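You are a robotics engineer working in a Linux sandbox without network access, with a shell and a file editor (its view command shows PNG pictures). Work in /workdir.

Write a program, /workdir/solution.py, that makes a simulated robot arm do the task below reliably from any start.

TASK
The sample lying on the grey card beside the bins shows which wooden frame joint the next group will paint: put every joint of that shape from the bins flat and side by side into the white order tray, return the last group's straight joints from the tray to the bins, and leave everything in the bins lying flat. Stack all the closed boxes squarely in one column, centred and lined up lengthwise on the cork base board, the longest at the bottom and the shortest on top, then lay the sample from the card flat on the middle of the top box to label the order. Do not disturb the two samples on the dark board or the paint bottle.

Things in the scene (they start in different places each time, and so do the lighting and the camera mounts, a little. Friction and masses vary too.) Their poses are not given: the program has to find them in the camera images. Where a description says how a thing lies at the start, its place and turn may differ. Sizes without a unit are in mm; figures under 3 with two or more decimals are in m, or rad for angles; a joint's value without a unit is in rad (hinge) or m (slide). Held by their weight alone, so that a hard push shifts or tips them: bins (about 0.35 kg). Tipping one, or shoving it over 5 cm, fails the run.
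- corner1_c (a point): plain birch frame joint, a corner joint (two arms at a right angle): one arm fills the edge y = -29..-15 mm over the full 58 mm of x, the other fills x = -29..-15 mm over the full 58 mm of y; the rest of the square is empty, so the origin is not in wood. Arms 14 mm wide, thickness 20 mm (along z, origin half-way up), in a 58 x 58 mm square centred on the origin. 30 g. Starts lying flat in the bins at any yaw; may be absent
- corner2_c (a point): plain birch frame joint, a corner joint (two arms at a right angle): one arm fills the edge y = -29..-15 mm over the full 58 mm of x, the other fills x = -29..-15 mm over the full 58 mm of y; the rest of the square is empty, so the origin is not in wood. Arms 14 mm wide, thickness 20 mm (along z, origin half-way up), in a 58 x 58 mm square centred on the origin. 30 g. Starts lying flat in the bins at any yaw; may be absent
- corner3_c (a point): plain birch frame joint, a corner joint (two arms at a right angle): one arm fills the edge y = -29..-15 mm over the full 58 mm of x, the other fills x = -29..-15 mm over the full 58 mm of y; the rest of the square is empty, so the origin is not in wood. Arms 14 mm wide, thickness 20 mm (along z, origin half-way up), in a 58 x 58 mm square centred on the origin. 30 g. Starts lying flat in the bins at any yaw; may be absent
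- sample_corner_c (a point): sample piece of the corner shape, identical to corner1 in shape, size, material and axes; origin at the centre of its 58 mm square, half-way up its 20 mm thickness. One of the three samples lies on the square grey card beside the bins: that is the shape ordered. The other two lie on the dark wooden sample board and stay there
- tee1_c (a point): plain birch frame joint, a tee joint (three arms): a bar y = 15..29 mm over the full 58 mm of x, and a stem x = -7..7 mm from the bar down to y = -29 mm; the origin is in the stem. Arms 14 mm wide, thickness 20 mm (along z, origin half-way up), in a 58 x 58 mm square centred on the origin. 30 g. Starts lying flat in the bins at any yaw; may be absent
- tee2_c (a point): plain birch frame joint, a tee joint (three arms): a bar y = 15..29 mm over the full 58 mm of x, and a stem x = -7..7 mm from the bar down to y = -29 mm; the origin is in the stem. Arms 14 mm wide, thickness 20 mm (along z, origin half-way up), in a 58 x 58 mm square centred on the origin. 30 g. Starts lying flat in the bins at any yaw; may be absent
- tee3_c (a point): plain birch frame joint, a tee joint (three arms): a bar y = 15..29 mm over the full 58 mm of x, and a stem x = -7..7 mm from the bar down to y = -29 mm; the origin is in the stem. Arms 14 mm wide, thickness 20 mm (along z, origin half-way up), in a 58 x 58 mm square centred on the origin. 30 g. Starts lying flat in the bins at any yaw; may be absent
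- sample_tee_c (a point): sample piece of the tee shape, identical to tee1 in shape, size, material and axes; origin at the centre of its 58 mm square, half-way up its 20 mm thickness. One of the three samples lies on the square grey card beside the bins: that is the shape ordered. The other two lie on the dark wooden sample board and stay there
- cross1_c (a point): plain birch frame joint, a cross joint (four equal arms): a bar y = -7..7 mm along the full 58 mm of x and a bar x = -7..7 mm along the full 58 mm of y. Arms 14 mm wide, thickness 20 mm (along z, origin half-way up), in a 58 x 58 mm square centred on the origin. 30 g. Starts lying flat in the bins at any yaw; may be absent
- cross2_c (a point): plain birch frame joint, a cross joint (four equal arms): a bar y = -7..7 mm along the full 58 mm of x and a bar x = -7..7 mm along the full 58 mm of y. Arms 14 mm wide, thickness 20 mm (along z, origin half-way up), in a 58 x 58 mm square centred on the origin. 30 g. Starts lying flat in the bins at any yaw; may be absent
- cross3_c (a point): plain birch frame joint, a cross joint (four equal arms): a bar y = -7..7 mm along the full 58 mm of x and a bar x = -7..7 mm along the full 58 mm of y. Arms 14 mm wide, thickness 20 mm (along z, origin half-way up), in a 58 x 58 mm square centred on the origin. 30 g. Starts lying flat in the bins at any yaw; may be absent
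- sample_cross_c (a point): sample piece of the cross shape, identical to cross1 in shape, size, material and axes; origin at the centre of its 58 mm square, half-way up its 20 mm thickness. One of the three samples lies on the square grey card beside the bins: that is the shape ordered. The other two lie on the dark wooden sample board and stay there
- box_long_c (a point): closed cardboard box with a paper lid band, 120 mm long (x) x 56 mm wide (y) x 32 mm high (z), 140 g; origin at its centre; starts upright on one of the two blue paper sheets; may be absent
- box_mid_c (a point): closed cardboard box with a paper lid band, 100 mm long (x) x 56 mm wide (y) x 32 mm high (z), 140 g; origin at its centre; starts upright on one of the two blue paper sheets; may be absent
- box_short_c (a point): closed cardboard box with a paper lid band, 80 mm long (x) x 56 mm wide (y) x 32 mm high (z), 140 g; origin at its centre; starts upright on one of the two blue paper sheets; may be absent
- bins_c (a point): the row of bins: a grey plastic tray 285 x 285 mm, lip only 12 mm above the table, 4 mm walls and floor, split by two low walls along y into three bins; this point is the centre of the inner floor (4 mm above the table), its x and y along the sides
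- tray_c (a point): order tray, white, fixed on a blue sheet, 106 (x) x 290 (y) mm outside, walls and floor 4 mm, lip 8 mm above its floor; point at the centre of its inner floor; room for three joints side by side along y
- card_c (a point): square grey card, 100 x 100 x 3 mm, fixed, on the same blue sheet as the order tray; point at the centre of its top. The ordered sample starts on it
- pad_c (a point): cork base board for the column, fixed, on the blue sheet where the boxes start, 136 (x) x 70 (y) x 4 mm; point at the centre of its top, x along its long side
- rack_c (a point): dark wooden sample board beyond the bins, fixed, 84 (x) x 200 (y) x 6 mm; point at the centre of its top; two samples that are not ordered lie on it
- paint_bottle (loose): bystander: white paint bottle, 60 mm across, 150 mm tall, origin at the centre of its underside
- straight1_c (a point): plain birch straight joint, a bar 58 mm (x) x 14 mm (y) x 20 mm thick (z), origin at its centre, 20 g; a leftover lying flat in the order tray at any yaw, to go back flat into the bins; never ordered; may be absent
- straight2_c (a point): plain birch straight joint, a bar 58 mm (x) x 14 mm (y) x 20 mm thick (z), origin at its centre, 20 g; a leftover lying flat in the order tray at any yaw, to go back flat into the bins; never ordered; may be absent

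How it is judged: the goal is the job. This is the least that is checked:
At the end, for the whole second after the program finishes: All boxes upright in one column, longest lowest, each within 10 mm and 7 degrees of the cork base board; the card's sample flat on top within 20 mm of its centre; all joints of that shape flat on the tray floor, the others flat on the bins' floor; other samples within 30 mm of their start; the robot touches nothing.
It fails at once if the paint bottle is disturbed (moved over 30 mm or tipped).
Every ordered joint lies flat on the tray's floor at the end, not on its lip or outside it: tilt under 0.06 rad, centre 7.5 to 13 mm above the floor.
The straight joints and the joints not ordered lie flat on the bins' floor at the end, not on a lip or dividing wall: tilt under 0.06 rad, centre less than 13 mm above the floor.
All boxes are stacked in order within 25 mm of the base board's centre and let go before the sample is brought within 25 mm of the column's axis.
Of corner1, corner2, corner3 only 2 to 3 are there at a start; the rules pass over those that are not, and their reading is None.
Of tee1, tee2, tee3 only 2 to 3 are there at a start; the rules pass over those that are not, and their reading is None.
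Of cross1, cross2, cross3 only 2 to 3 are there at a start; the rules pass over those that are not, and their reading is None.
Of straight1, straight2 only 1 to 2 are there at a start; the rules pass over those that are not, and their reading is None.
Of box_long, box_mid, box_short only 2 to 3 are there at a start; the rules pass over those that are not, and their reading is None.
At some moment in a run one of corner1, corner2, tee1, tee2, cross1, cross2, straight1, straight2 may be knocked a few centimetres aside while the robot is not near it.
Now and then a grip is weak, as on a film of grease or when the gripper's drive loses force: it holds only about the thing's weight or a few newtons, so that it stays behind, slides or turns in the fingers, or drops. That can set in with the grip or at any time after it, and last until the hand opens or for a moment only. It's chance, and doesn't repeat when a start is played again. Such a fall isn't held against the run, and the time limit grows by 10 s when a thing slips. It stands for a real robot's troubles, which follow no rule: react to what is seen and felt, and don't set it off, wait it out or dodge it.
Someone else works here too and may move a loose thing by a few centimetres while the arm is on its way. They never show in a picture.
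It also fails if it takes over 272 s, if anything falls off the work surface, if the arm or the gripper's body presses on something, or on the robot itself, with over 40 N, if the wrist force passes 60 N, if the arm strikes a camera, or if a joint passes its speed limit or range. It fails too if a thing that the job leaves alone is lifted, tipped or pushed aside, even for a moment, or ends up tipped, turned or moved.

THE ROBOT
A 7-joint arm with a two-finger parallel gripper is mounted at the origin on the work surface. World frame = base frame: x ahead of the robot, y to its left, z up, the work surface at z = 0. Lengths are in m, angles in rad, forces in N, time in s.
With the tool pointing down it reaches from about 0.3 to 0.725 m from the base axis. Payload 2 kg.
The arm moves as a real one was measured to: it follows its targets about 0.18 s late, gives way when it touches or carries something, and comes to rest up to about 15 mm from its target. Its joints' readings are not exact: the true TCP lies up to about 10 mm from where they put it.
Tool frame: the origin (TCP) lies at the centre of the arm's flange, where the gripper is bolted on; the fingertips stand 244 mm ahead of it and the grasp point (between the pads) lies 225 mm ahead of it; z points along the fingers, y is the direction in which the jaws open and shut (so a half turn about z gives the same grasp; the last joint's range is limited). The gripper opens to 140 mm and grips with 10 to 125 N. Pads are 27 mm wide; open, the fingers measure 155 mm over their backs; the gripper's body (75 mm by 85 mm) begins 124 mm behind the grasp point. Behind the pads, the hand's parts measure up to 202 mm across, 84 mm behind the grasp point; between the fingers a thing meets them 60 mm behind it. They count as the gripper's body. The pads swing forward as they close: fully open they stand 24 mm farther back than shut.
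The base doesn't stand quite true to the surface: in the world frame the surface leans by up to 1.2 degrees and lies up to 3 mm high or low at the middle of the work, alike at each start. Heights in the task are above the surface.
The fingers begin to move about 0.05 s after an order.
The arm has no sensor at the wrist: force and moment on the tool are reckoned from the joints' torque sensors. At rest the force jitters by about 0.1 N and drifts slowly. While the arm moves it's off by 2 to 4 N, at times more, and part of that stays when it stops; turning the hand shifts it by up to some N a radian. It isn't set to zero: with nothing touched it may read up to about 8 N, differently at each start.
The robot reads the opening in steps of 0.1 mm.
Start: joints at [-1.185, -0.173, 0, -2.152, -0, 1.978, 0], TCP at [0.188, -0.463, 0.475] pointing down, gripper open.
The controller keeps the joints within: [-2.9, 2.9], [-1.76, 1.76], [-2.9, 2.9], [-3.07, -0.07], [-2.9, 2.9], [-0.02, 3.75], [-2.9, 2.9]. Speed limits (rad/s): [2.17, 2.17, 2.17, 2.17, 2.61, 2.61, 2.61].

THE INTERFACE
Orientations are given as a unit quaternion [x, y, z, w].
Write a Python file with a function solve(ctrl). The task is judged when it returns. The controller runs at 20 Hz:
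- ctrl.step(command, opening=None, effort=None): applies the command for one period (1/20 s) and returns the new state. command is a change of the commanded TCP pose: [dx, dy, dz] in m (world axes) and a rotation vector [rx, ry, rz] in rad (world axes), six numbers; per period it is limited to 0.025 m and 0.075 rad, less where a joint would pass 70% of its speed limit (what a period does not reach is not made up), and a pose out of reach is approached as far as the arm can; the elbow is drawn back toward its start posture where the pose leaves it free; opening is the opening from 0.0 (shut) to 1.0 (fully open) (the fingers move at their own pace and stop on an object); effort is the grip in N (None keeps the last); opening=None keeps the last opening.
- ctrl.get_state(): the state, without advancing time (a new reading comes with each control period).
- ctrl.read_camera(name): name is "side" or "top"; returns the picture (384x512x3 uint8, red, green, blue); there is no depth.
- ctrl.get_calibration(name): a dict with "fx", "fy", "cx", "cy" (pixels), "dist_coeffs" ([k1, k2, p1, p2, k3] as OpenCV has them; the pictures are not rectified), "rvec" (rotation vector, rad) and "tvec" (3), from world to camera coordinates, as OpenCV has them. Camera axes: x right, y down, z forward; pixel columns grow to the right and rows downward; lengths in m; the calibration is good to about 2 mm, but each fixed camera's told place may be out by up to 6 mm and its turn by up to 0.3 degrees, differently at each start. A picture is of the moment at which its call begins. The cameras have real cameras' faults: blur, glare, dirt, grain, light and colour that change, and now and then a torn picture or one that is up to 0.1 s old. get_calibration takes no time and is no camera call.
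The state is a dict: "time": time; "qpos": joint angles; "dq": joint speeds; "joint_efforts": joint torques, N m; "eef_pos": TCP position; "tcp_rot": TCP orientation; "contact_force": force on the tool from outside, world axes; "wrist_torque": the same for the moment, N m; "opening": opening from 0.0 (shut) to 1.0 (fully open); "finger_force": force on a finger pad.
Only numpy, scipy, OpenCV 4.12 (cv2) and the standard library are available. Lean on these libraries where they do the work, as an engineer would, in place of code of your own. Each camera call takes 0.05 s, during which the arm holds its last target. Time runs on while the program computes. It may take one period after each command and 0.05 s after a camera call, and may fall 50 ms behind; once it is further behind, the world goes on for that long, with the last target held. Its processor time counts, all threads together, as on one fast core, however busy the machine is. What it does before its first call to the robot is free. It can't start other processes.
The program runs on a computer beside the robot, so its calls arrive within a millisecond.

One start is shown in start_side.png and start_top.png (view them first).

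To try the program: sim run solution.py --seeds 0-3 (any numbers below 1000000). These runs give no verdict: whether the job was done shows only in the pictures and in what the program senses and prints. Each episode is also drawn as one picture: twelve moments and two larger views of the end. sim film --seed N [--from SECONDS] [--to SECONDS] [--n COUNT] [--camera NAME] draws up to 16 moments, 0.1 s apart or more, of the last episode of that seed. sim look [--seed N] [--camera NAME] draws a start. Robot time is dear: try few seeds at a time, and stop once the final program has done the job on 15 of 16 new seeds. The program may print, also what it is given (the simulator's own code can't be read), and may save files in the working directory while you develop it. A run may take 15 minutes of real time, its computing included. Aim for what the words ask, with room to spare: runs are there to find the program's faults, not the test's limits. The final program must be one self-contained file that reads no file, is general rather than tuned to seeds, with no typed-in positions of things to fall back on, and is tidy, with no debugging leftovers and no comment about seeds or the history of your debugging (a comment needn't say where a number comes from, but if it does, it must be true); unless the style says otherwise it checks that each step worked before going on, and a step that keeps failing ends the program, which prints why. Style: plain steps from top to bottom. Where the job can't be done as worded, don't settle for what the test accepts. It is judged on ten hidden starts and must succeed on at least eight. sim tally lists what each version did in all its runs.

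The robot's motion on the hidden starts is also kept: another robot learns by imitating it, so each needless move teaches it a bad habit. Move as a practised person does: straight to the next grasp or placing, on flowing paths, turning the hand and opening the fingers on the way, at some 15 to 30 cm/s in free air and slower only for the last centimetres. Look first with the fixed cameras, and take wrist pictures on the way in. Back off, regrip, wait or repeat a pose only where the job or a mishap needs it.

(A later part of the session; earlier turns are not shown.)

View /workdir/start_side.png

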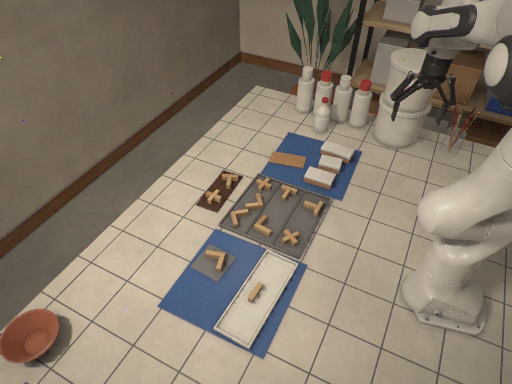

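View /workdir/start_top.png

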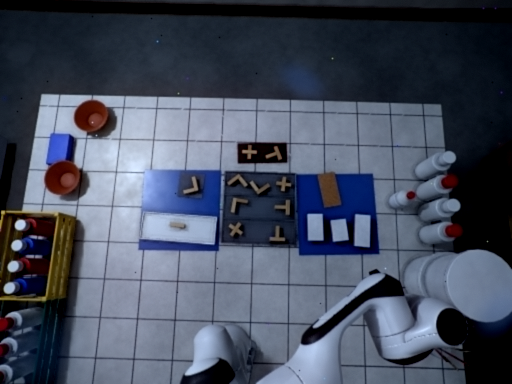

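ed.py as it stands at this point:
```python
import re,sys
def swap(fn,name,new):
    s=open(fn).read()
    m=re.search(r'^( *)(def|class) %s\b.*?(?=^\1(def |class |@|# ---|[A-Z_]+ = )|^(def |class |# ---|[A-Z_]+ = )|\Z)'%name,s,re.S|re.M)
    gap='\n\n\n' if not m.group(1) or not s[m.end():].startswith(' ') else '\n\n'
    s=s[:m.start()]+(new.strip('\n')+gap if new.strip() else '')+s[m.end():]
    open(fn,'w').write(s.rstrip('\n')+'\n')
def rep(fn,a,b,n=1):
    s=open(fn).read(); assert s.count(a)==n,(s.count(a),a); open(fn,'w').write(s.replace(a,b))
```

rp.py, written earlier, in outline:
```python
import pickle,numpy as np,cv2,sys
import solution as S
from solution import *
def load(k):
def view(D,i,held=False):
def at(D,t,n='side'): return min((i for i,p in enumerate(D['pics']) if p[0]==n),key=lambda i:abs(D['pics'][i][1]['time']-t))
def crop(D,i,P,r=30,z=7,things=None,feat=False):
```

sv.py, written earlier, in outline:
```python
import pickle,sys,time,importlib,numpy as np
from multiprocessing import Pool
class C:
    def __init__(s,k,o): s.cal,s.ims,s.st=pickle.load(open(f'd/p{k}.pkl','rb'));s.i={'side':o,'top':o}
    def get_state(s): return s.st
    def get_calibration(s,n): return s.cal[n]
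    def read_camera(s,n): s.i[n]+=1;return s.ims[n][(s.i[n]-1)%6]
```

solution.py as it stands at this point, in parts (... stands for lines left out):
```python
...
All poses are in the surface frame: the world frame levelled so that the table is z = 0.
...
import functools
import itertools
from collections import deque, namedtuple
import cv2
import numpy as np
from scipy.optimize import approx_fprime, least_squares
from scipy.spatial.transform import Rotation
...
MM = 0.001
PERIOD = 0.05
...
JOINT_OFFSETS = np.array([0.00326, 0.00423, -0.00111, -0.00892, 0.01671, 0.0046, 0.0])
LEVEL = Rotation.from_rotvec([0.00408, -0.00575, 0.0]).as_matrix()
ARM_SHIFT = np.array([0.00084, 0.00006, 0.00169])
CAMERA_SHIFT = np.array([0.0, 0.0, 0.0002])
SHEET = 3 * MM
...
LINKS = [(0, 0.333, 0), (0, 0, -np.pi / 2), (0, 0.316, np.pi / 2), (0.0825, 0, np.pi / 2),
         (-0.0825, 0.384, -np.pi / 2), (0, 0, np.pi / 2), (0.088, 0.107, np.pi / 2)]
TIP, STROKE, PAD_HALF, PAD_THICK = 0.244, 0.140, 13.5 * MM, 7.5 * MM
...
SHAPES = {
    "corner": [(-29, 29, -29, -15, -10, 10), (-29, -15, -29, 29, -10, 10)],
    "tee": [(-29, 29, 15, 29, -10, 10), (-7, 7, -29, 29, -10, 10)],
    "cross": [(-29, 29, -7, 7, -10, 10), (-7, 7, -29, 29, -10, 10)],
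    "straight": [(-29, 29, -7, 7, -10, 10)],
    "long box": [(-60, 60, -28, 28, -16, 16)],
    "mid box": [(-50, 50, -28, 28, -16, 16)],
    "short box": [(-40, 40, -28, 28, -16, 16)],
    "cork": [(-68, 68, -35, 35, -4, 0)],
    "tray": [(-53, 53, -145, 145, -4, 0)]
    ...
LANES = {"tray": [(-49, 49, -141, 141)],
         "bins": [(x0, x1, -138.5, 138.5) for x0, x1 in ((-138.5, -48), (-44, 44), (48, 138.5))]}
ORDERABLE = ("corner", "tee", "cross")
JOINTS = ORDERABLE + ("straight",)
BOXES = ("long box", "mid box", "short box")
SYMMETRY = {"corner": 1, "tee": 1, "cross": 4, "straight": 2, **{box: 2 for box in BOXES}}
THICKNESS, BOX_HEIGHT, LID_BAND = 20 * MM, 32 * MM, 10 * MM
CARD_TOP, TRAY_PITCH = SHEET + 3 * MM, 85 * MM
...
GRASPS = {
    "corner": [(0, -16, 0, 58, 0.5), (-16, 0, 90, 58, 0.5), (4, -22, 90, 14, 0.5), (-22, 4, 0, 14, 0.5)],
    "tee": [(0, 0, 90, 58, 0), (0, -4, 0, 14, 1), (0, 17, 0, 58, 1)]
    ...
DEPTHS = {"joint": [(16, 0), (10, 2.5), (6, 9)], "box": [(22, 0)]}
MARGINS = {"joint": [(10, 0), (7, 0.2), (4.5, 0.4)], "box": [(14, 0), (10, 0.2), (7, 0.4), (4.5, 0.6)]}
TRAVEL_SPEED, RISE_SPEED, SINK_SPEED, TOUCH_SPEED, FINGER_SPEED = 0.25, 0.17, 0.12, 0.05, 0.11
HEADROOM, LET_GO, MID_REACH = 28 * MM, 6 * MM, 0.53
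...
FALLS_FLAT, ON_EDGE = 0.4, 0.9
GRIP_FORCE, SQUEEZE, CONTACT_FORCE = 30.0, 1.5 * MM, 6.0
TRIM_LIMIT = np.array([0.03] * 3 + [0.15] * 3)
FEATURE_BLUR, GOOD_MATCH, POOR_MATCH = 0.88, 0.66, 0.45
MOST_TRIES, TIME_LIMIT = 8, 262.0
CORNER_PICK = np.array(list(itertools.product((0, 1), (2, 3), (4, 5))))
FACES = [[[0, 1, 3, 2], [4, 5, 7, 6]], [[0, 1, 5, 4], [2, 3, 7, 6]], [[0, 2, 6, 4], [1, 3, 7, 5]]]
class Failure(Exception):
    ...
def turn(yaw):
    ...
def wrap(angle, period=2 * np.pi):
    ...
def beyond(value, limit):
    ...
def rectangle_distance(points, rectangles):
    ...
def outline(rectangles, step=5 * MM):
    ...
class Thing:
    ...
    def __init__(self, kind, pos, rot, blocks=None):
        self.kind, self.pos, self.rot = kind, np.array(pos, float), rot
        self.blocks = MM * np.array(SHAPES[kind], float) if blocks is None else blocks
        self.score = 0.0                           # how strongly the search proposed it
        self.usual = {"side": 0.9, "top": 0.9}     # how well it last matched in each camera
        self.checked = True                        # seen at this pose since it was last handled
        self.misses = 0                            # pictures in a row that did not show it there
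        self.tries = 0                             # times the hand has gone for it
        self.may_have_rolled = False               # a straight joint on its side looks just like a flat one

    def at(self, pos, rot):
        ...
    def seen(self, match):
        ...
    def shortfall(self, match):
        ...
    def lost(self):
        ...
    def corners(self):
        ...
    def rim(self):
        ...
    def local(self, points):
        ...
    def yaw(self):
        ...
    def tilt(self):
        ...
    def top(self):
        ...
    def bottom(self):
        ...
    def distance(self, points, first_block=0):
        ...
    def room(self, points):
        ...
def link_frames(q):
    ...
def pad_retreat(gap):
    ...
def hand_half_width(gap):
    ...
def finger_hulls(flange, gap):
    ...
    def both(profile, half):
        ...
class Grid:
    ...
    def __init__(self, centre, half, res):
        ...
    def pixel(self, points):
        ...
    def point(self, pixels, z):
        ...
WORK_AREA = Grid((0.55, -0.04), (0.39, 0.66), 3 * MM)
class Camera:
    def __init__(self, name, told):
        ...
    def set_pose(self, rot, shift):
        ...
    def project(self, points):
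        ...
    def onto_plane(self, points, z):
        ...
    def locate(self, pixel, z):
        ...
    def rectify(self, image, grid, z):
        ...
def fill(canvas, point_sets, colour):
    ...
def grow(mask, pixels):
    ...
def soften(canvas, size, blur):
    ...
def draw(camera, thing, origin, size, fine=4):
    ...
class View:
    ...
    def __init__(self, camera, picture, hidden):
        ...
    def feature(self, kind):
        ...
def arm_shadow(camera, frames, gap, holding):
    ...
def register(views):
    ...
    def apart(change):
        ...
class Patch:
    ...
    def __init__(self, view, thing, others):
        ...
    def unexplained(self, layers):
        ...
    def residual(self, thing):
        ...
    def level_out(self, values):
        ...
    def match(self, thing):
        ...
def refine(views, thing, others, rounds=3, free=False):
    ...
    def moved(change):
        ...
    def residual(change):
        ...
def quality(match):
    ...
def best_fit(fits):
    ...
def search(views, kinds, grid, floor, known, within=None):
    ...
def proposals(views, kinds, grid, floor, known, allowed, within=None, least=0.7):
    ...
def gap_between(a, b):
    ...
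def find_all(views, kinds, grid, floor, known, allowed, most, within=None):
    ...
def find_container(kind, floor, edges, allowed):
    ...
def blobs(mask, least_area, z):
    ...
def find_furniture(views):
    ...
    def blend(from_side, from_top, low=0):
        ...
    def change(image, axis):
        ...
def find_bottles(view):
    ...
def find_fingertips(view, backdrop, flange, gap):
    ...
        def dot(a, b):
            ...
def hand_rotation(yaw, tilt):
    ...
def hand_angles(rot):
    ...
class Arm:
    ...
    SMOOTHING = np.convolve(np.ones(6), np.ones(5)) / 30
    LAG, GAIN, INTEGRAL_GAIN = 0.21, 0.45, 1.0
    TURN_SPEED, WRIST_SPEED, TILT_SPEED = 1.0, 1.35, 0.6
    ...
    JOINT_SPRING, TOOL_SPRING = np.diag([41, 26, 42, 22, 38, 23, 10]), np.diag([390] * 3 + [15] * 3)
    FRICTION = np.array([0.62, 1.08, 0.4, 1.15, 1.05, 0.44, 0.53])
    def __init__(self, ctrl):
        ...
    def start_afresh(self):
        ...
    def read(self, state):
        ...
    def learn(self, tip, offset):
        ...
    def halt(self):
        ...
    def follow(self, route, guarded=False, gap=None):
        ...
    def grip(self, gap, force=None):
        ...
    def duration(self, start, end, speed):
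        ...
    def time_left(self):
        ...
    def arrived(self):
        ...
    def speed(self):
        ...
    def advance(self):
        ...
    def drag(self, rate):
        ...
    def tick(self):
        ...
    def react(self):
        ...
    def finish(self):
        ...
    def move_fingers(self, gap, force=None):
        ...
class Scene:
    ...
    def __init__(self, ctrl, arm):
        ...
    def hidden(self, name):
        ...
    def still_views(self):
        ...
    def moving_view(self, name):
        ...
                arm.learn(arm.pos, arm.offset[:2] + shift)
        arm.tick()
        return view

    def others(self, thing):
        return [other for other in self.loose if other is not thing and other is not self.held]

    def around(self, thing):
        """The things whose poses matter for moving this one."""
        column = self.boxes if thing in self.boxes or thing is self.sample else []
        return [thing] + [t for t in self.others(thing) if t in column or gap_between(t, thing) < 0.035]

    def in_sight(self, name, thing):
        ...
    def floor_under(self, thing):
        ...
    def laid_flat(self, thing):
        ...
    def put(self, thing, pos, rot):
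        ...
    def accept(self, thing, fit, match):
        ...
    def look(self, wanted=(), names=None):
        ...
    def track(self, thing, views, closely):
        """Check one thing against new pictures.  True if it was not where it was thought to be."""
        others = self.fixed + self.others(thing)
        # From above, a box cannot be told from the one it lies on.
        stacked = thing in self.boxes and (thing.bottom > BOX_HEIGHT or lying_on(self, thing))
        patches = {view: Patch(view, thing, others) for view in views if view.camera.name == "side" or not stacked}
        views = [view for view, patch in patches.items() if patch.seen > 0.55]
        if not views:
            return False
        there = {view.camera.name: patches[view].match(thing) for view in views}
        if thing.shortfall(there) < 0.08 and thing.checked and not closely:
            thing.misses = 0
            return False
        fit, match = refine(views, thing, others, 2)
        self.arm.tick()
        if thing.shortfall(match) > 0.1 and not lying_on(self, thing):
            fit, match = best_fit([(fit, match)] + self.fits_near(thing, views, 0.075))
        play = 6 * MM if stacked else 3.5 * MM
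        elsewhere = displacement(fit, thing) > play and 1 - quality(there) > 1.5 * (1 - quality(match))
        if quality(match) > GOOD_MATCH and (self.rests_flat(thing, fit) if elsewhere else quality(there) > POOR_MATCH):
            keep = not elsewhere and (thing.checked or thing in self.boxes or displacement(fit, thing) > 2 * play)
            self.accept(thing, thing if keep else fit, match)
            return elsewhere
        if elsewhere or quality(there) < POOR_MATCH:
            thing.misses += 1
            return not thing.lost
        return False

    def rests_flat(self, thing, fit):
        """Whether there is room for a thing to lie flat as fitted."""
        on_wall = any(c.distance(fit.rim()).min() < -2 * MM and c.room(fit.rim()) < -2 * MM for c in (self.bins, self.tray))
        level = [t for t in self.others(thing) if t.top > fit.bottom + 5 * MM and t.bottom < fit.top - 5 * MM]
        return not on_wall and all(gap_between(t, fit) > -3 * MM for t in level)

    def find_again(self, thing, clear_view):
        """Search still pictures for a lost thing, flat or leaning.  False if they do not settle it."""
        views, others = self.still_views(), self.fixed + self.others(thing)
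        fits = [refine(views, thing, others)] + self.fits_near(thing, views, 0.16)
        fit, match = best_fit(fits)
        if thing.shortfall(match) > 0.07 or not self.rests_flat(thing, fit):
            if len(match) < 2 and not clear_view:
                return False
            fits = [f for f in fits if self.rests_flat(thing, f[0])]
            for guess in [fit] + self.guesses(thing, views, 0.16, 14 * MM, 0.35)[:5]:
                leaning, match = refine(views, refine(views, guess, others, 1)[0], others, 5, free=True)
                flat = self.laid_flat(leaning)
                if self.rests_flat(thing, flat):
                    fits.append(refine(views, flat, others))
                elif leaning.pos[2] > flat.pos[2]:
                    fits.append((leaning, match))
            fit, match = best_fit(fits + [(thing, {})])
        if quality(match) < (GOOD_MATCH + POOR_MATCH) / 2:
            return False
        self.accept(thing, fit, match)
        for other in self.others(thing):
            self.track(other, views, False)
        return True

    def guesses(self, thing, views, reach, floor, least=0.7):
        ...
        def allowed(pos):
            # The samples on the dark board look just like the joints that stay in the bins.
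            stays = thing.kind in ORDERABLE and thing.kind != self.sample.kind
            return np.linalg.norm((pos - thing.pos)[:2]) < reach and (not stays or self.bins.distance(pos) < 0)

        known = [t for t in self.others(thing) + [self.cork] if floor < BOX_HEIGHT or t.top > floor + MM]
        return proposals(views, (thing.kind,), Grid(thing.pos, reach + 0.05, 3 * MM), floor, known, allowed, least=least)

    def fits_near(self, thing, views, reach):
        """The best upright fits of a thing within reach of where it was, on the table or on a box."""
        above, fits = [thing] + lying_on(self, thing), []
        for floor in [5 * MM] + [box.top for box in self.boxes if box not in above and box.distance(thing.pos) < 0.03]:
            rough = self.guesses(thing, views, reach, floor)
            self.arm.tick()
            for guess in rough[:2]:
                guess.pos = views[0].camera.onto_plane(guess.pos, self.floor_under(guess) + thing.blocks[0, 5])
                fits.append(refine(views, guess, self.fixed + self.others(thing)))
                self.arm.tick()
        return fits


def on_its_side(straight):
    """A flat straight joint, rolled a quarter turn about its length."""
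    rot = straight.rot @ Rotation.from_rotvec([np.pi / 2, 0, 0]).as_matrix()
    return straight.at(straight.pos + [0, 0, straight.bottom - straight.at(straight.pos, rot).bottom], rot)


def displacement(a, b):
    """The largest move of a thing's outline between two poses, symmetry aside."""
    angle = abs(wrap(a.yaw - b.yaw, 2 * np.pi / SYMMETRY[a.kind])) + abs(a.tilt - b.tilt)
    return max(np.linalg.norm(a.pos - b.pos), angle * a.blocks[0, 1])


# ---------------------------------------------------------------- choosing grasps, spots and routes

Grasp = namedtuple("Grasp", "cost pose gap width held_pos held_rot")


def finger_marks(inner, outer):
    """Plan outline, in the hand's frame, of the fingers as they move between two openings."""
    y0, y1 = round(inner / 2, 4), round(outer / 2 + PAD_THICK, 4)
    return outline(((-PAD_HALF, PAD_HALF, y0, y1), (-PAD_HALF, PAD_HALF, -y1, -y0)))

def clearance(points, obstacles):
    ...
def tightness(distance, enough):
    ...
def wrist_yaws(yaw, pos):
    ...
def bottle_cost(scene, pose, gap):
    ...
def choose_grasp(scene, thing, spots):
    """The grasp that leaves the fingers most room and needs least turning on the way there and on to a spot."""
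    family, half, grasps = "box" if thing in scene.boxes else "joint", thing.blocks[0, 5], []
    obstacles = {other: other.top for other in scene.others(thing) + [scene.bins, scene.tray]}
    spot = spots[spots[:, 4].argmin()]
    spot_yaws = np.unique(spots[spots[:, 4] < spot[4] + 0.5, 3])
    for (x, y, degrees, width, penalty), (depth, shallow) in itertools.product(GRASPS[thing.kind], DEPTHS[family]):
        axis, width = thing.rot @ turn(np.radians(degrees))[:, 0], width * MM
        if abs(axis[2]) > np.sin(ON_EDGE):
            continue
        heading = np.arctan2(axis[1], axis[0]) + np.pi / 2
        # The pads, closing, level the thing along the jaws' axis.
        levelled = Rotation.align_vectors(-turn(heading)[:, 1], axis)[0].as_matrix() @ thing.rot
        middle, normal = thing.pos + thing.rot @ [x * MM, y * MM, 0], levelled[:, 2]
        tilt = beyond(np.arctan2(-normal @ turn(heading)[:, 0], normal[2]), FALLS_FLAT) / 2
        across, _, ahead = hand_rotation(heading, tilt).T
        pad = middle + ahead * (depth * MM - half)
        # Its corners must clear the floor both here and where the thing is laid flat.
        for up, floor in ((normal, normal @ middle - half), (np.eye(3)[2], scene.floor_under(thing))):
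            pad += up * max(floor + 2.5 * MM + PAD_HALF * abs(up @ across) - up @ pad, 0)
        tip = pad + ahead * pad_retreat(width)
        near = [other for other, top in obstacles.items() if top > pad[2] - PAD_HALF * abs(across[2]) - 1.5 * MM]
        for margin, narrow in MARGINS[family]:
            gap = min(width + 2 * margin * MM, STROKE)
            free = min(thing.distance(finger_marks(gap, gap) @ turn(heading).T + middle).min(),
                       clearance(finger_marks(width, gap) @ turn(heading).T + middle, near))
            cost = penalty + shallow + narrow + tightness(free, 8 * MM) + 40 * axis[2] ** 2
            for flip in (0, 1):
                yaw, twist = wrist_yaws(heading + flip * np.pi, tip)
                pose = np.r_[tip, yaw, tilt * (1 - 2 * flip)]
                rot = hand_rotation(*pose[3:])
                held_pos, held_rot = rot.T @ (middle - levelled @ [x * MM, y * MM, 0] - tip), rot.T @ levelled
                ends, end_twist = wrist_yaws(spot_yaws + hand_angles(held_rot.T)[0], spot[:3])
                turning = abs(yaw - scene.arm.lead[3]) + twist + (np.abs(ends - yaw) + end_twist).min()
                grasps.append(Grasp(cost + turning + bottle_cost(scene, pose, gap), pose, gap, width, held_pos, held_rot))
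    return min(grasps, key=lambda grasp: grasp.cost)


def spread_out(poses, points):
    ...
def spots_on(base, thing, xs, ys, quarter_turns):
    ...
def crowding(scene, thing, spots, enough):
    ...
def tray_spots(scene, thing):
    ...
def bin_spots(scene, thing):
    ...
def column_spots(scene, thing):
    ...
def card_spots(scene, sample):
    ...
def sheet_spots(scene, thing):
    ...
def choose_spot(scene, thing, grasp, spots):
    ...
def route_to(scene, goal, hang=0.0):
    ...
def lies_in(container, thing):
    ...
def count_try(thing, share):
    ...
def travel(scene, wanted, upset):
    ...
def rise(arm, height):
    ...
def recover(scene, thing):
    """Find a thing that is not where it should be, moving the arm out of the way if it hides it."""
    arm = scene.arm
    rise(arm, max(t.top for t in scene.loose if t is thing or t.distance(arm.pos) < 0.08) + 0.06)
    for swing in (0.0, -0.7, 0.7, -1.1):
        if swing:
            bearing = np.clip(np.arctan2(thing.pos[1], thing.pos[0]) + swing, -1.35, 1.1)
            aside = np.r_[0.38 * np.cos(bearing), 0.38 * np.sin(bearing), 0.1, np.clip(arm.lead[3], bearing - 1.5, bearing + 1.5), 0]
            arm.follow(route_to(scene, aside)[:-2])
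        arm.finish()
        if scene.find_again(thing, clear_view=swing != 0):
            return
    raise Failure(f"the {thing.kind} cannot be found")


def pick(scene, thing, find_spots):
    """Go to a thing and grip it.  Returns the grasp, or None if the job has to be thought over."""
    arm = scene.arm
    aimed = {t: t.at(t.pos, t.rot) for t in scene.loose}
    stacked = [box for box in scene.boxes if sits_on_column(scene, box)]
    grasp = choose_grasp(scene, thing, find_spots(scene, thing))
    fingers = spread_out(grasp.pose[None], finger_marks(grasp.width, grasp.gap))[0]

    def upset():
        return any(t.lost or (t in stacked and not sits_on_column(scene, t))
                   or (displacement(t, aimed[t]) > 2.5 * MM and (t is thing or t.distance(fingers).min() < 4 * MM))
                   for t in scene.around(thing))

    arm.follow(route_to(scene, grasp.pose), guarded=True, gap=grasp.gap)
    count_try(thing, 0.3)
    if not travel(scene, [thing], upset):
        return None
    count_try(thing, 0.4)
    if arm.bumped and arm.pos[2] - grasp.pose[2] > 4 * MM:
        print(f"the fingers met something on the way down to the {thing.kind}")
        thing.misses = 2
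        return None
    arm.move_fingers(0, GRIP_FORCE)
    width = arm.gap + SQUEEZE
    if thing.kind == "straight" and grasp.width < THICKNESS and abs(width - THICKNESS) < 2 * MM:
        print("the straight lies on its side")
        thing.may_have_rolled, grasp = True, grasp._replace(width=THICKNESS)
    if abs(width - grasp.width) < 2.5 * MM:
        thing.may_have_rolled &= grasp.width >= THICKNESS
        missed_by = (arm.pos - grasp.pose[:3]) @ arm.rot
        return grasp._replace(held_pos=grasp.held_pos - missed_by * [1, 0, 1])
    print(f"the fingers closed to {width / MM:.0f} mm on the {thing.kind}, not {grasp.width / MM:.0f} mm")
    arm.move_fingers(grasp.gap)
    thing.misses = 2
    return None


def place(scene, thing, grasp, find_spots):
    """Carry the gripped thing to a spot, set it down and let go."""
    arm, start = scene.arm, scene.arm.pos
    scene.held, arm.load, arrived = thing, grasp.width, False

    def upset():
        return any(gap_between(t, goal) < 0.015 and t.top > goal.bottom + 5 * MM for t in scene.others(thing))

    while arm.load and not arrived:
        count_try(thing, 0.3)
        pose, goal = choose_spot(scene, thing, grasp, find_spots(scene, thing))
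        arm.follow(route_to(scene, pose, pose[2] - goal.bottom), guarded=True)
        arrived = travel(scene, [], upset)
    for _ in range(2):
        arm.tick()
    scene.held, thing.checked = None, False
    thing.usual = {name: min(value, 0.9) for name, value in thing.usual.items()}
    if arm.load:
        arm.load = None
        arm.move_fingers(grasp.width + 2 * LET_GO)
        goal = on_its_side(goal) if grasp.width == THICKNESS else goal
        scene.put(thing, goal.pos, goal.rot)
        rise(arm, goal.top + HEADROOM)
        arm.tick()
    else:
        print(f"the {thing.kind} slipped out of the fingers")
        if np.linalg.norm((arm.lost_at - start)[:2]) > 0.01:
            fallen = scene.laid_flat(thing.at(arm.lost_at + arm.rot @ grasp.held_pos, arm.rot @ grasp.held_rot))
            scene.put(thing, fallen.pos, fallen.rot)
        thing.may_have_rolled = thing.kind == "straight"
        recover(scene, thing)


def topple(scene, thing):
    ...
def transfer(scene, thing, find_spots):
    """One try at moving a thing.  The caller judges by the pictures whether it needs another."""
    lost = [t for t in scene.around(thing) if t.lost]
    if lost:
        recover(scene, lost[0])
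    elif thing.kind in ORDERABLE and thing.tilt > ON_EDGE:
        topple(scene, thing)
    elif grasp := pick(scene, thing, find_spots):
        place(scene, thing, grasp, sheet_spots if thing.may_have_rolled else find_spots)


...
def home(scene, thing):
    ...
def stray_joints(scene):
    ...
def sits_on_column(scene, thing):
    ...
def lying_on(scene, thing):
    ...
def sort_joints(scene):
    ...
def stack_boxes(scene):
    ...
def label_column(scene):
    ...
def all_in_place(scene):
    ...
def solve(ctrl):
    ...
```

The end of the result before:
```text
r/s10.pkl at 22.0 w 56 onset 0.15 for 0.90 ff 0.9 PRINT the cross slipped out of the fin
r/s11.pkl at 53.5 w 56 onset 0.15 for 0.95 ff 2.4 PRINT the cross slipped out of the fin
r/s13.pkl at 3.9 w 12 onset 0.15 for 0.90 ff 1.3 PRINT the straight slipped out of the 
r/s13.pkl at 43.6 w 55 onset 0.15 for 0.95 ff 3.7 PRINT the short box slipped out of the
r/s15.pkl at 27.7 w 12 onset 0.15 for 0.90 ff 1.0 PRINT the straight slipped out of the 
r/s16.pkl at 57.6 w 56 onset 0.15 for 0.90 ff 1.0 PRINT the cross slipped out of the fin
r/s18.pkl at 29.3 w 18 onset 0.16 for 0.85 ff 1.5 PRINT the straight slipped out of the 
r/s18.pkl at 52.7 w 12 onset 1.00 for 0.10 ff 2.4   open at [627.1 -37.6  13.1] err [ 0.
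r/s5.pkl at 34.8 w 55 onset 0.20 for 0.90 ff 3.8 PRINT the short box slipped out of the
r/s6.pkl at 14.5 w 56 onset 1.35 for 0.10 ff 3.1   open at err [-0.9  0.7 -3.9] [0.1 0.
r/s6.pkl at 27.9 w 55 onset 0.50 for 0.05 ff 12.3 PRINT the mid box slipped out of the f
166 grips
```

```bash
cd /workdir && export OPENBLAS_NUM_THREADS=1 && cat > e11.py <<'EOF'
from ed import *
f='solution.py'
swap(f,'find_again','''
    def find_again(self, thing, clear_view):
        """Search still pictures for a lost thing, flat or leaning.  False if they do not settle it."""
        views, thing.misses = self.still_views(), 2
        for other in self.others(thing):
            self.track(other, views, False)
        fits = [refine(views, thing, self.scenery(thing))] + self.fits_near(thing, views, 0.16)
        fit, match = best_fit(fits)
        if thing.shortfall(match) > 0.07 or not self.rests_flat(thing, fit):
            if len(match) < 2 and not clear_view:
                return False
            fit, match = best_fit([f for f in fits if self.rests_flat(thing, f[0])] + self.heap_fits(thing, views, fit))
        if quality(match) < (GOOD_MATCH + POOR_MATCH) / 2:
            return False
        self.accept(thing, fit, match)
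        for other in self.others(thing):
            self.track(other, views, False)
        return True
''')
swap(f,'guesses','''
    def guesses(self, thing, views, reach, floor, known, least=0.7):
        """Rough upright poses of a thing at one height, within reach of where it was."""
        def allowed(pos):
            # The samples on the dark board look just like the joints that stay in the bins.
            stays = thing.kind in ORDERABLE and thing.kind != self.sample.kind
            return np.linalg.norm((pos - thing.pos)[:2]) < reach and (not stays or self.bins.distance(pos) < 0)

        known = [t for t in known if t.top > floor + MM]
        return proposals(views, (thing.kind,), Grid(thing.pos, reach + 0.05, 3 * MM), floor, known, allowed, least=least)
''')
swap(f,'fits_near','''
    def fits_near(self, thing, views, reach):
        """The best upright fits of a thing within reach of where it was, on the table or on a box."""
        above, scenery, fits = [thing] + lying_on(self, thing), self.scenery(thing), []
        for floor in [5 * MM] + [box.top for box in self.boxes if box not in above and box.distance(thing.pos) < 0.03]:
            rough = self.guesses(thing, views, reach, floor, scenery)
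            self.arm.tick()
            for guess in rough[:2]:
                guess.pos = views[0].camera.onto_plane(guess.pos, self.floor_under(guess) + thing.blocks[0, 5])
                fits.append(refine(views, guess, scenery))
                self.arm.tick()
        return fits

    def heap_fits(self, thing, views, first):
        """Fits of a thing that may lean on a wall or lie on other things."""
        def promise(guess):
            patches = [Patch(view, guess, scenery) for view in views]
            return sum(patch.seen * patch.match(guess) for patch in patches)

        scenery, fits = self.scenery(thing), [(thing, {})]
        rough = self.guesses(thing, views, 0.12, 14 * MM, scenery, 0.35)[:12] + self.guesses(thing, views, 0.12, 22 * MM, [])[:40]
        for guess in [first] + sorted(rough, key=promise)[-5:]:
            leaning, match = refine(views, refine(views, guess, scenery, 1)[0], scenery, 5, free=True)
            flat = self.laid_flat(leaning)
            if self.rests_flat(thing, flat) and leaning.tilt < ON_EDGE:
                fits.append(refine(views, flat, scenery))
            elif leaning.pos[2] > flat.pos[2]:
                fits.append((leaning, match))
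        return fits
''')
rep(f,'''    def around(self''','''    def scenery(self, thing):
        """What else is known to be in the pictures."""
        return self.fixed + [other for other in self.others(thing) if not other.lost]

    def around(self''')
rep(f,"""        others = self.fixed + self.others(thing)
        # From above""","""        others = self.scenery(thing)
        # From above""")
rep(f,"""        rise(arm, goal.top + HEADROOM)
        arm.tick()
""","""        if arm.pos[2] - pose[2] > 12 * MM:
            print(f"the {thing.kind} touched down early")
            thing.may_have_rolled = thing.kind == "straight"
            recover(scene, thing)
        else:
            rise(arm, goal.top + HEADROOM)
            arm.tick()
""")
rep(f,"lost = [t for t in scene.around(thing) if t.lost]","lost = [t for t in scene.loose if t.lost and (t.tries or t in scene.around(thing))]")
rep(f,'"cost pose gap width held_pos held_rot"','"cost hold pose gap width held_pos held_rot"')
rep(f,"""    for (x, y, degrees, width, penalty), (depth, shallow) in itertools.product(GRASPS[thing.kind], DEPTHS[family]):
""","""    for hold, (depth, shallow) in itertools.product(GRASPS[thing.kind], DEPTHS[family]):
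        x, y, degrees, width, penalty = hold
        penalty += 8 * thing.failed_holds.count(hold)
""")
rep(f,"bottle_cost(scene, pose, gap), pose,","bottle_cost(scene, pose, gap), hold, pose,")
rep(f,"""        self.may_have_rolled = False ""","""        self.failed_holds = []                     # the grasps with which the fingers did not get it
        self.may_have_rolled = False """)
swap(f,'pick','''
def pick(scene, thing, find_spots):
    """Go to a thing and grip it.  Returns the grasp, or None if the job has to be thought over."""
    arm = scene.arm
    aimed = {t: t.at(t.pos, t.rot) for t in scene.loose}
    stacked = [box for box in scene.boxes if sits_on_column(scene, box)]
    grasp = choose_grasp(scene, thing, find_spots(scene, thing))
    fingers = spread_out(grasp.pose[None], finger_marks(grasp.width, grasp.gap))[0]

    def upset():
        return any(t.lost or (t in stacked and not sits_on_column(scene, t))
                   or (displacement(t, aimed[t]) > 2.5 * MM and (t is thing or t.distance(fingers).min() < 4 * MM))
                   for t in scene.around(thing))

    count_try(thing, 0.4)
    arm.follow(route_to(scene, grasp.pose), guarded=True, gap=grasp.gap)
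    if not travel(scene, [thing], upset):
        return None
    count_try(thing, 0.4)
    if arm.bumped and arm.pos[2] - grasp.pose[2] > 4 * MM:
        print(f"the fingers met something on the way down to the {thing.kind}")
    else:
        arm.move_fingers(0, GRIP_FORCE)
        width = arm.gap + SQUEEZE
        if thing.kind == "straight" and grasp.width < THICKNESS and abs(width - THICKNESS) < 2 * MM:
            print("the straight lies on its side")
            thing.may_have_rolled, grasp = True, grasp._replace(width=THICKNESS)
        if abs(width - grasp.width) < 2.5 * MM:
            thing.may_have_rolled &= grasp.width >= THICKNESS
            missed_by = (arm.pos - grasp.pose[:3]) @ arm.rot
            return grasp._replace(held_pos=grasp.held_pos - missed_by * [1, 0, 1])
        print(f"the fingers closed to {width / MM:.0f} mm on the {thing.kind}, not {grasp.width / MM:.0f} mm")
        arm.move_fingers(grasp.gap)
    thing.failed_holds.append(grasp.hold)
    recover(scene, thing)
    return None
''')
rep(f,"count_try(thing, 0.3)","count_try(thing, 0.2)")
EOF
python3 e11.py;  python3 b6.py s12 9.7,414,96 ; cp o.png o1.png; python3 b6.py s19 15.1,452,151; cp o.png o2.png;  python3 b6.py s15 58,498,-172 8.4,437,-360; python3 -c "
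import cv2,numpy as np
cv2.imwrite('o.png',np.vstack([cv2.imread(f) for f in('o1.png','o2.png','o.png')]))"; python3 - <<'EOF'
import subprocess
print(subprocess.run("cp o.png keep.png; python3 b6.py s18 10.5,545,75 25.7,617,-22 63.9,458,312; cp keep.png o.png",shell=True,capture_output=True,text=True).stdout)
EOF
```

View /workdir/o.png

```text
[7.1, 9.6, 14.1, 16.2, 20.9, 22.9, 27.7, 29.7, 32.7, 34.7, 37.7, 39.7, 42.7, 44.8, 47.8, 49.9, 52.9, 54.9, 57.9, 59.9, 62.9, 64.9]
9.7 tee True [417.35  73.95  33.32] tilt 0.04 {'side': np.float64(0.9091344112523988), 'top': np.float64(0.8099231243658548)} 0.52 s
[13.3, 15.1, 19.9, 22.0, 26.7]
15.1 straight True [433.84 160.86  24.8 ] tilt 0.08 {'side': 0.75, 'top': np.float64(0.8122905294351749)} 0.39 s
[5.8, 8.4, 29.4, 39.7, 55.6, 57.6, 63.6, 66.1, 72.6, 75.1, 88.0, 91.5, 94.9]
58.0 tee True [ 521.91 -181.29   16.82] tilt 0.20 {'side': np.float64(0.9262230194459792), 'top': 0.75} 0.95 s
8.4 straight True [ 408.6  -368.72   18.81] tilt 0.26 {'side': np.float64(0.9633805434793301), 'top': np.float64(0.9469599697923987)} 0.46 s
[7.5, 10.3, 22.8, 25.5, 31.0, 33.7, 61.0, 63.5, 69.9, 72.7, 78.5, 88.5, 101.2]
10.5 corner True [557.03  97.58  18.44] tilt 0.13 {'side': np.float64(0.9806991094572377), 'top': np.float64(0.8774554151728569)} 0.85 s
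25.7 straight True [576.94 -25.72  19.67] tilt 0.34 {'side': np.float64(0.9724023396758706), 'top': np.float64(0.8908343615240275)} 0.48 s
63.9 corner True [451.25 298.79  19.49] tilt 0.10 {'side': np.float64(0.9315565143998044), 'top': np.float64(0.8940461244947172)} 0.71 s
```

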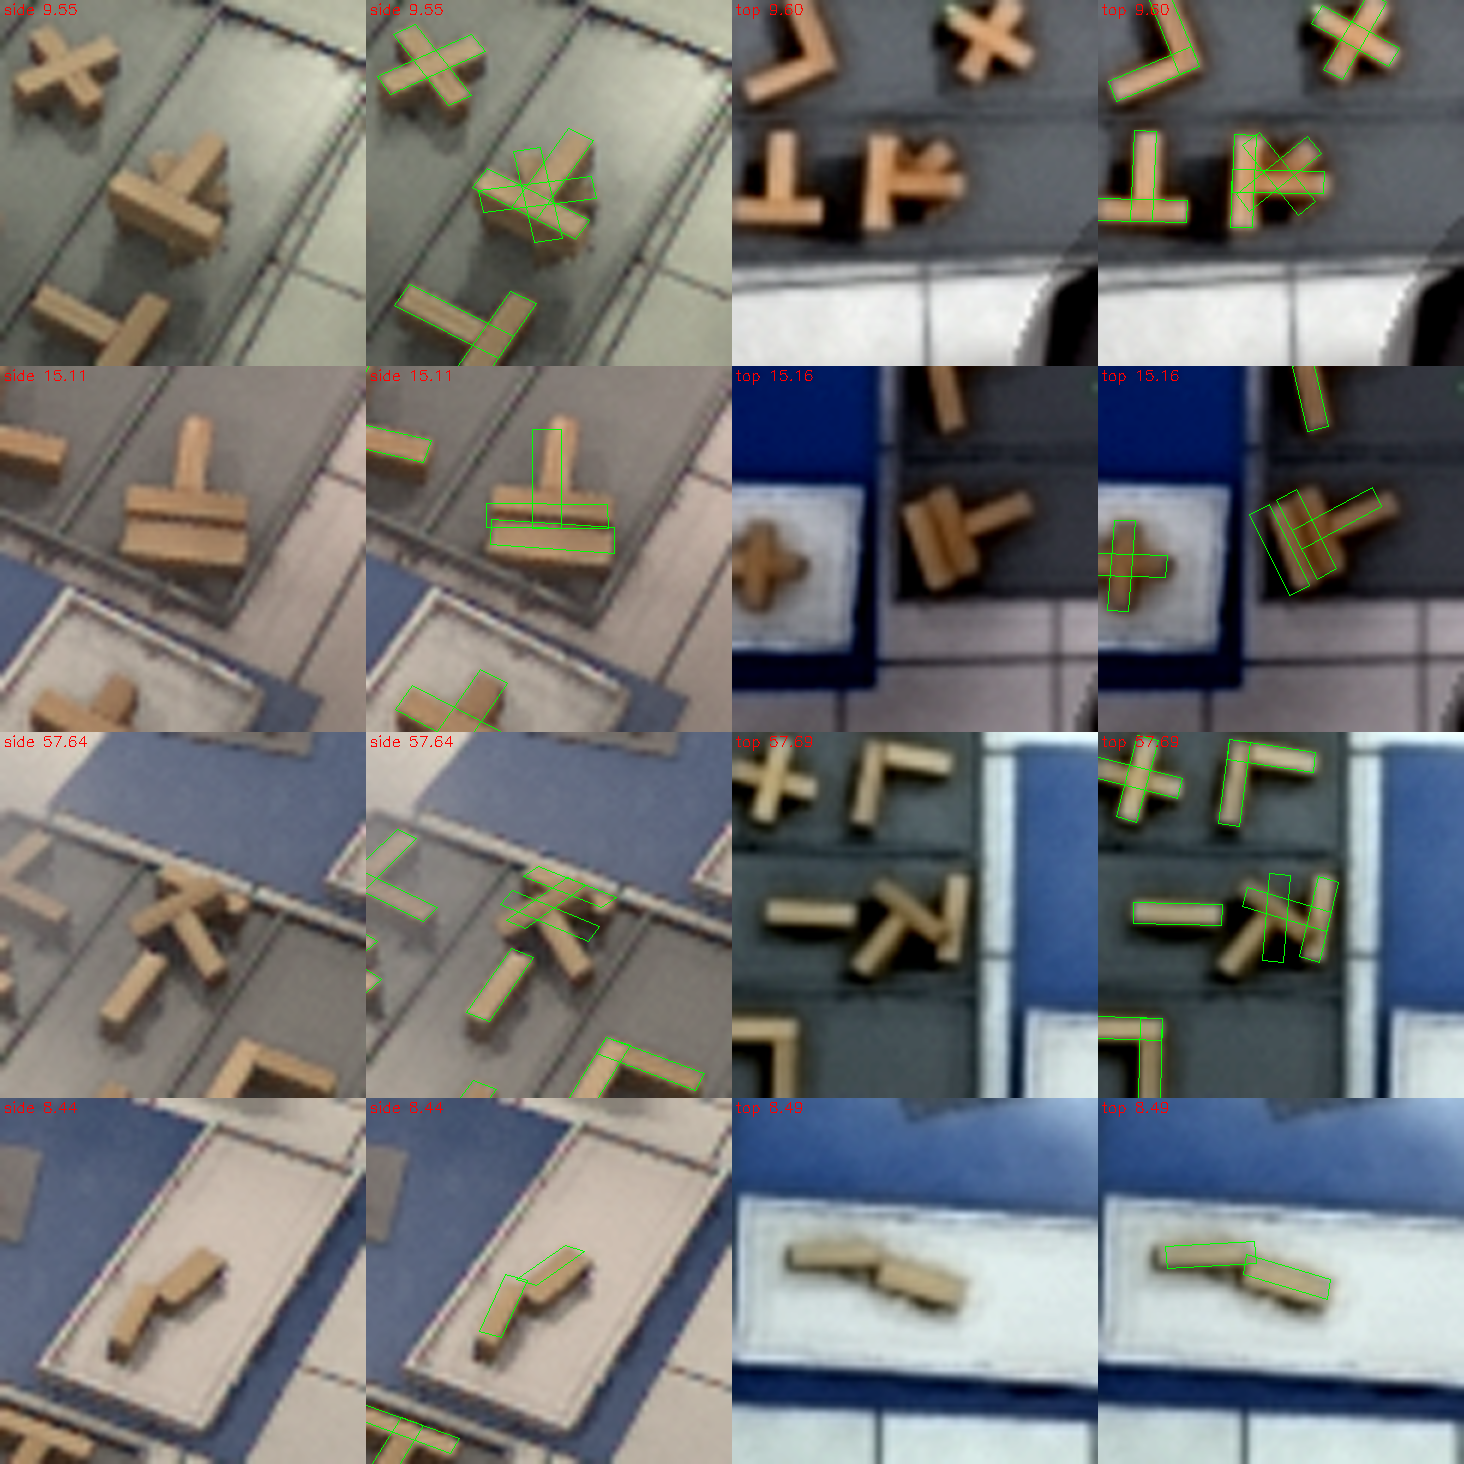

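```bash
cd /workdir && export OPENBLAS_NUM_THREADS=1 && cat > b8.py <<'EOF'
from rp import *
import sv
from multiprocessing import Pool
def run(k):
    c=sv.C(k,0);sc=Scene(c,Arm(c));v=sc.still_views()
    sh=min((sc.box_sheet,sc.tray_sheet),key=lambda s:s.pos[1])
    g=Grid((.5,-.52),(.25,.2),.002);ims=[]
    for w in v:
        im=np.uint8(np.clip(w.camera.rectify(w.rgb,g,.145),0,255)).copy()
        for b in sc.bottles: cv2.circle(im,tuple(int(x) for x in g.pixel(b)),8,(0,255,0),1)
        ims.append(im)
    cv2.putText(ims[1],str(k),(3,14),0,.5,(255,0,0))
    B=[b for b in sc.bottles if b[1]<-.3]
    P=[t.pos for t in sc.loose]+[sc.cork.pos]+[sc.tray.pos+sc.tray.rot@[0,y,0] for y in(-.085,.085)]
    return ims[1],'%2d %s'%(k,'box ' if sh is sc.box_sheet else 'tray')+' '.join('%s sheet %.0f thing %.0f |'%((b[:2]*1e3).round(),sh.distance(b)*1e3,1e3*min(np.linalg.norm((b-p)[:2]) for p in P)) for b in B)+' other: %s'%[(b[:2]*1e3).round().tolist() for b in sc.bottles if b[1]>=-.3]
if __name__=='__main__':
    with Pool(4) as p: o=p.map(run,range(36))
    for a in o: print(a[1])
    sheet([a[0] for a in o],n=6)
EOF
python3 b8.py
```

View /workdir/o.png

```text
 0 tray[ 661. -652.] sheet 89 thing 267 | other: [[854.0, 520.0], [676.0, -133.0], [718.0, -180.0]]
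 1 tray[ 495. -547.] sheet 64 thing 149 | other: [[718.0, -130.0], [529.0, 604.0], [584.0, 570.0], [628.0, 608.0], [697.0, 2.0], [733.0, 2.0], [690.0, -37.0], [800.0, 500.0]]
 2 tray[ 499. -631.] sheet 73 thing 172 | other: [[604.0, 616.0]]
 3 box [ 452. -576.] sheet 55 thing 119 | other: [[667.0, 54.0]]
 4 tray[ 265. -527.] sheet 142 thing 246 | [ 542. -523.] sheet 116 thing 219 | other: [[634.0, 610.0]]
 5 box [ 484. -556.] sheet 94 thing 235 | other: [[795.0, 530.0], [624.0, 610.0], [696.0, 92.0], [804.0, 602.0], [685.0, 24.0]]
 6 tray[ 505. -572.] sheet 59 thing 160 | other: [[637.0, 606.0], [684.0, -31.0], [685.0, 53.0], [674.0, 33.0], [679.0, -54.0], [810.0, 522.0]]
 7 box [ 486. -648.] sheet 119 thing 280 | other: [[692.0, -127.0], [666.0, -96.0], [666.0, 2.0]]
 8 tray[ 502. -508.] sheet 111 thing 199 | other: []
 9 tray[ 498. -534.] sheet 75 thing 149 | other: [[857.0, 536.0], [814.0, 602.0], [805.0, 512.0], [698.0, 38.0], [667.0, -40.0], [674.0, 56.0], [847.0, 598.0], [805.0, 580.0]]
10 box [ 534. -507.] sheet 73 thing 224 | other: [[657.0, -3.0], [530.0, 608.0]]
11 box [ 547. -535.] sheet 69 thing 158 | other: []
12 box [ 560. -520.] sheet 50 thing 189 | other: [[829.0, 604.0], [694.0, -15.0]]
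13 tray[ 478. -625.] sheet 98 thing 173 | other: [[685.0, -52.0], [716.0, 21.0], [716.0, -54.0], [871.0, 569.0], [679.0, -112.0]]
14 tray[ 502. -534.] sheet 67 thing 143 | other: []
15 tray[ 489. -634.] sheet 81 thing 176 | other: [[702.0, -55.0], [702.0, -121.0], [666.0, -121.0], [774.0, 542.0], [667.0, -54.0]]
16 box [ 556. -552.] sheet 81 thing 172 | other: [[672.0, -42.0], [846.0, 596.0], [698.0, -46.0]]
17 tray[ 538. -502.] sheet 82 thing 184 | other: [[710.0, 134.0], [532.0, 614.0], [684.0, 140.0]]
18 box [ 517. -558.] sheet 121 thing 192 | other: [[636.0, 611.0], [740.0, -12.0]]
19 box [ 530. -540.] sheet 96 thing 223 | other: [[843.0, 609.0]]
20 tray[ 594. -589.] sheet 65 thing 238 | other: [[636.0, 612.0]]
21 box [ 390. -651.] sheet 115 thing 179 | other: [[754.0, 523.0], [698.0, 64.0]]
22 box [ 512. -538.] sheet 70 thing 190 | other: [[669.0, -48.0]]
23 tray[ 523. -538.] sheet 73 thing 164 | [ 171. -414.] sheet 193 thing 277 | [ 520. -670.] sheet 205 thing 288 | [ 595. -672.] sheet 205 thing 315 | other: [[739.0, 38.0], [728.0, -81.0], [691.0, 47.0], [759.0, 514.0]]
24 tray[ 576. -560.] sheet 53 thing 173 | other: [[608.0, 602.0], [530.0, 616.0]]
25 tray[ 516. -561.] sheet 144 thing 231 | [ 932. -667.] sheet 386 thing 560 | other: [[673.0, -76.0], [704.0, 81.0], [524.0, 588.0]]
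26 tray[ 554. -590.] sheet 68 thing 192 | other: [[631.0, 608.0], [850.0, 503.0]]
27 box [ 562. -559.] sheet 171 thing 273 | other: [[673.0, -29.0], [754.0, 517.0]]
28 tray[ 492. -572.] sheet 68 thing 160 | other: [[697.0, -18.0], [667.0, 64.0], [635.0, 614.0]]
29 tray[ 548. -634.] sheet 100 thing 196 | other: [[612.0, 604.0], [718.0, -57.0], [703.0, -123.0], [733.0, 2.0]]
30 box  other: [[831.0, 589.0], [673.0, -121.0]]
31 box [ 514. -507.] sheet 84 thing 150 | other: [[529.0, 600.0], [812.0, 500.0], [637.0, 612.0], [552.0, 584.0], [706.0, -39.0]]
32 box [ 504. -537.] sheet 81 thing 150 | other: []
33 tray[ 547. -558.] sheet 102 thing 215 | other: [[532.0, 599.0], [728.0, -90.0], [636.0, 612.0]]
34 tray[ 558. -541.] sheet 102 thing 223 | other: []
35 box [ 535. -547.] sheet 105 thing 169 | other: [[860.0, 581.0], [636.0, 610.0]]
```

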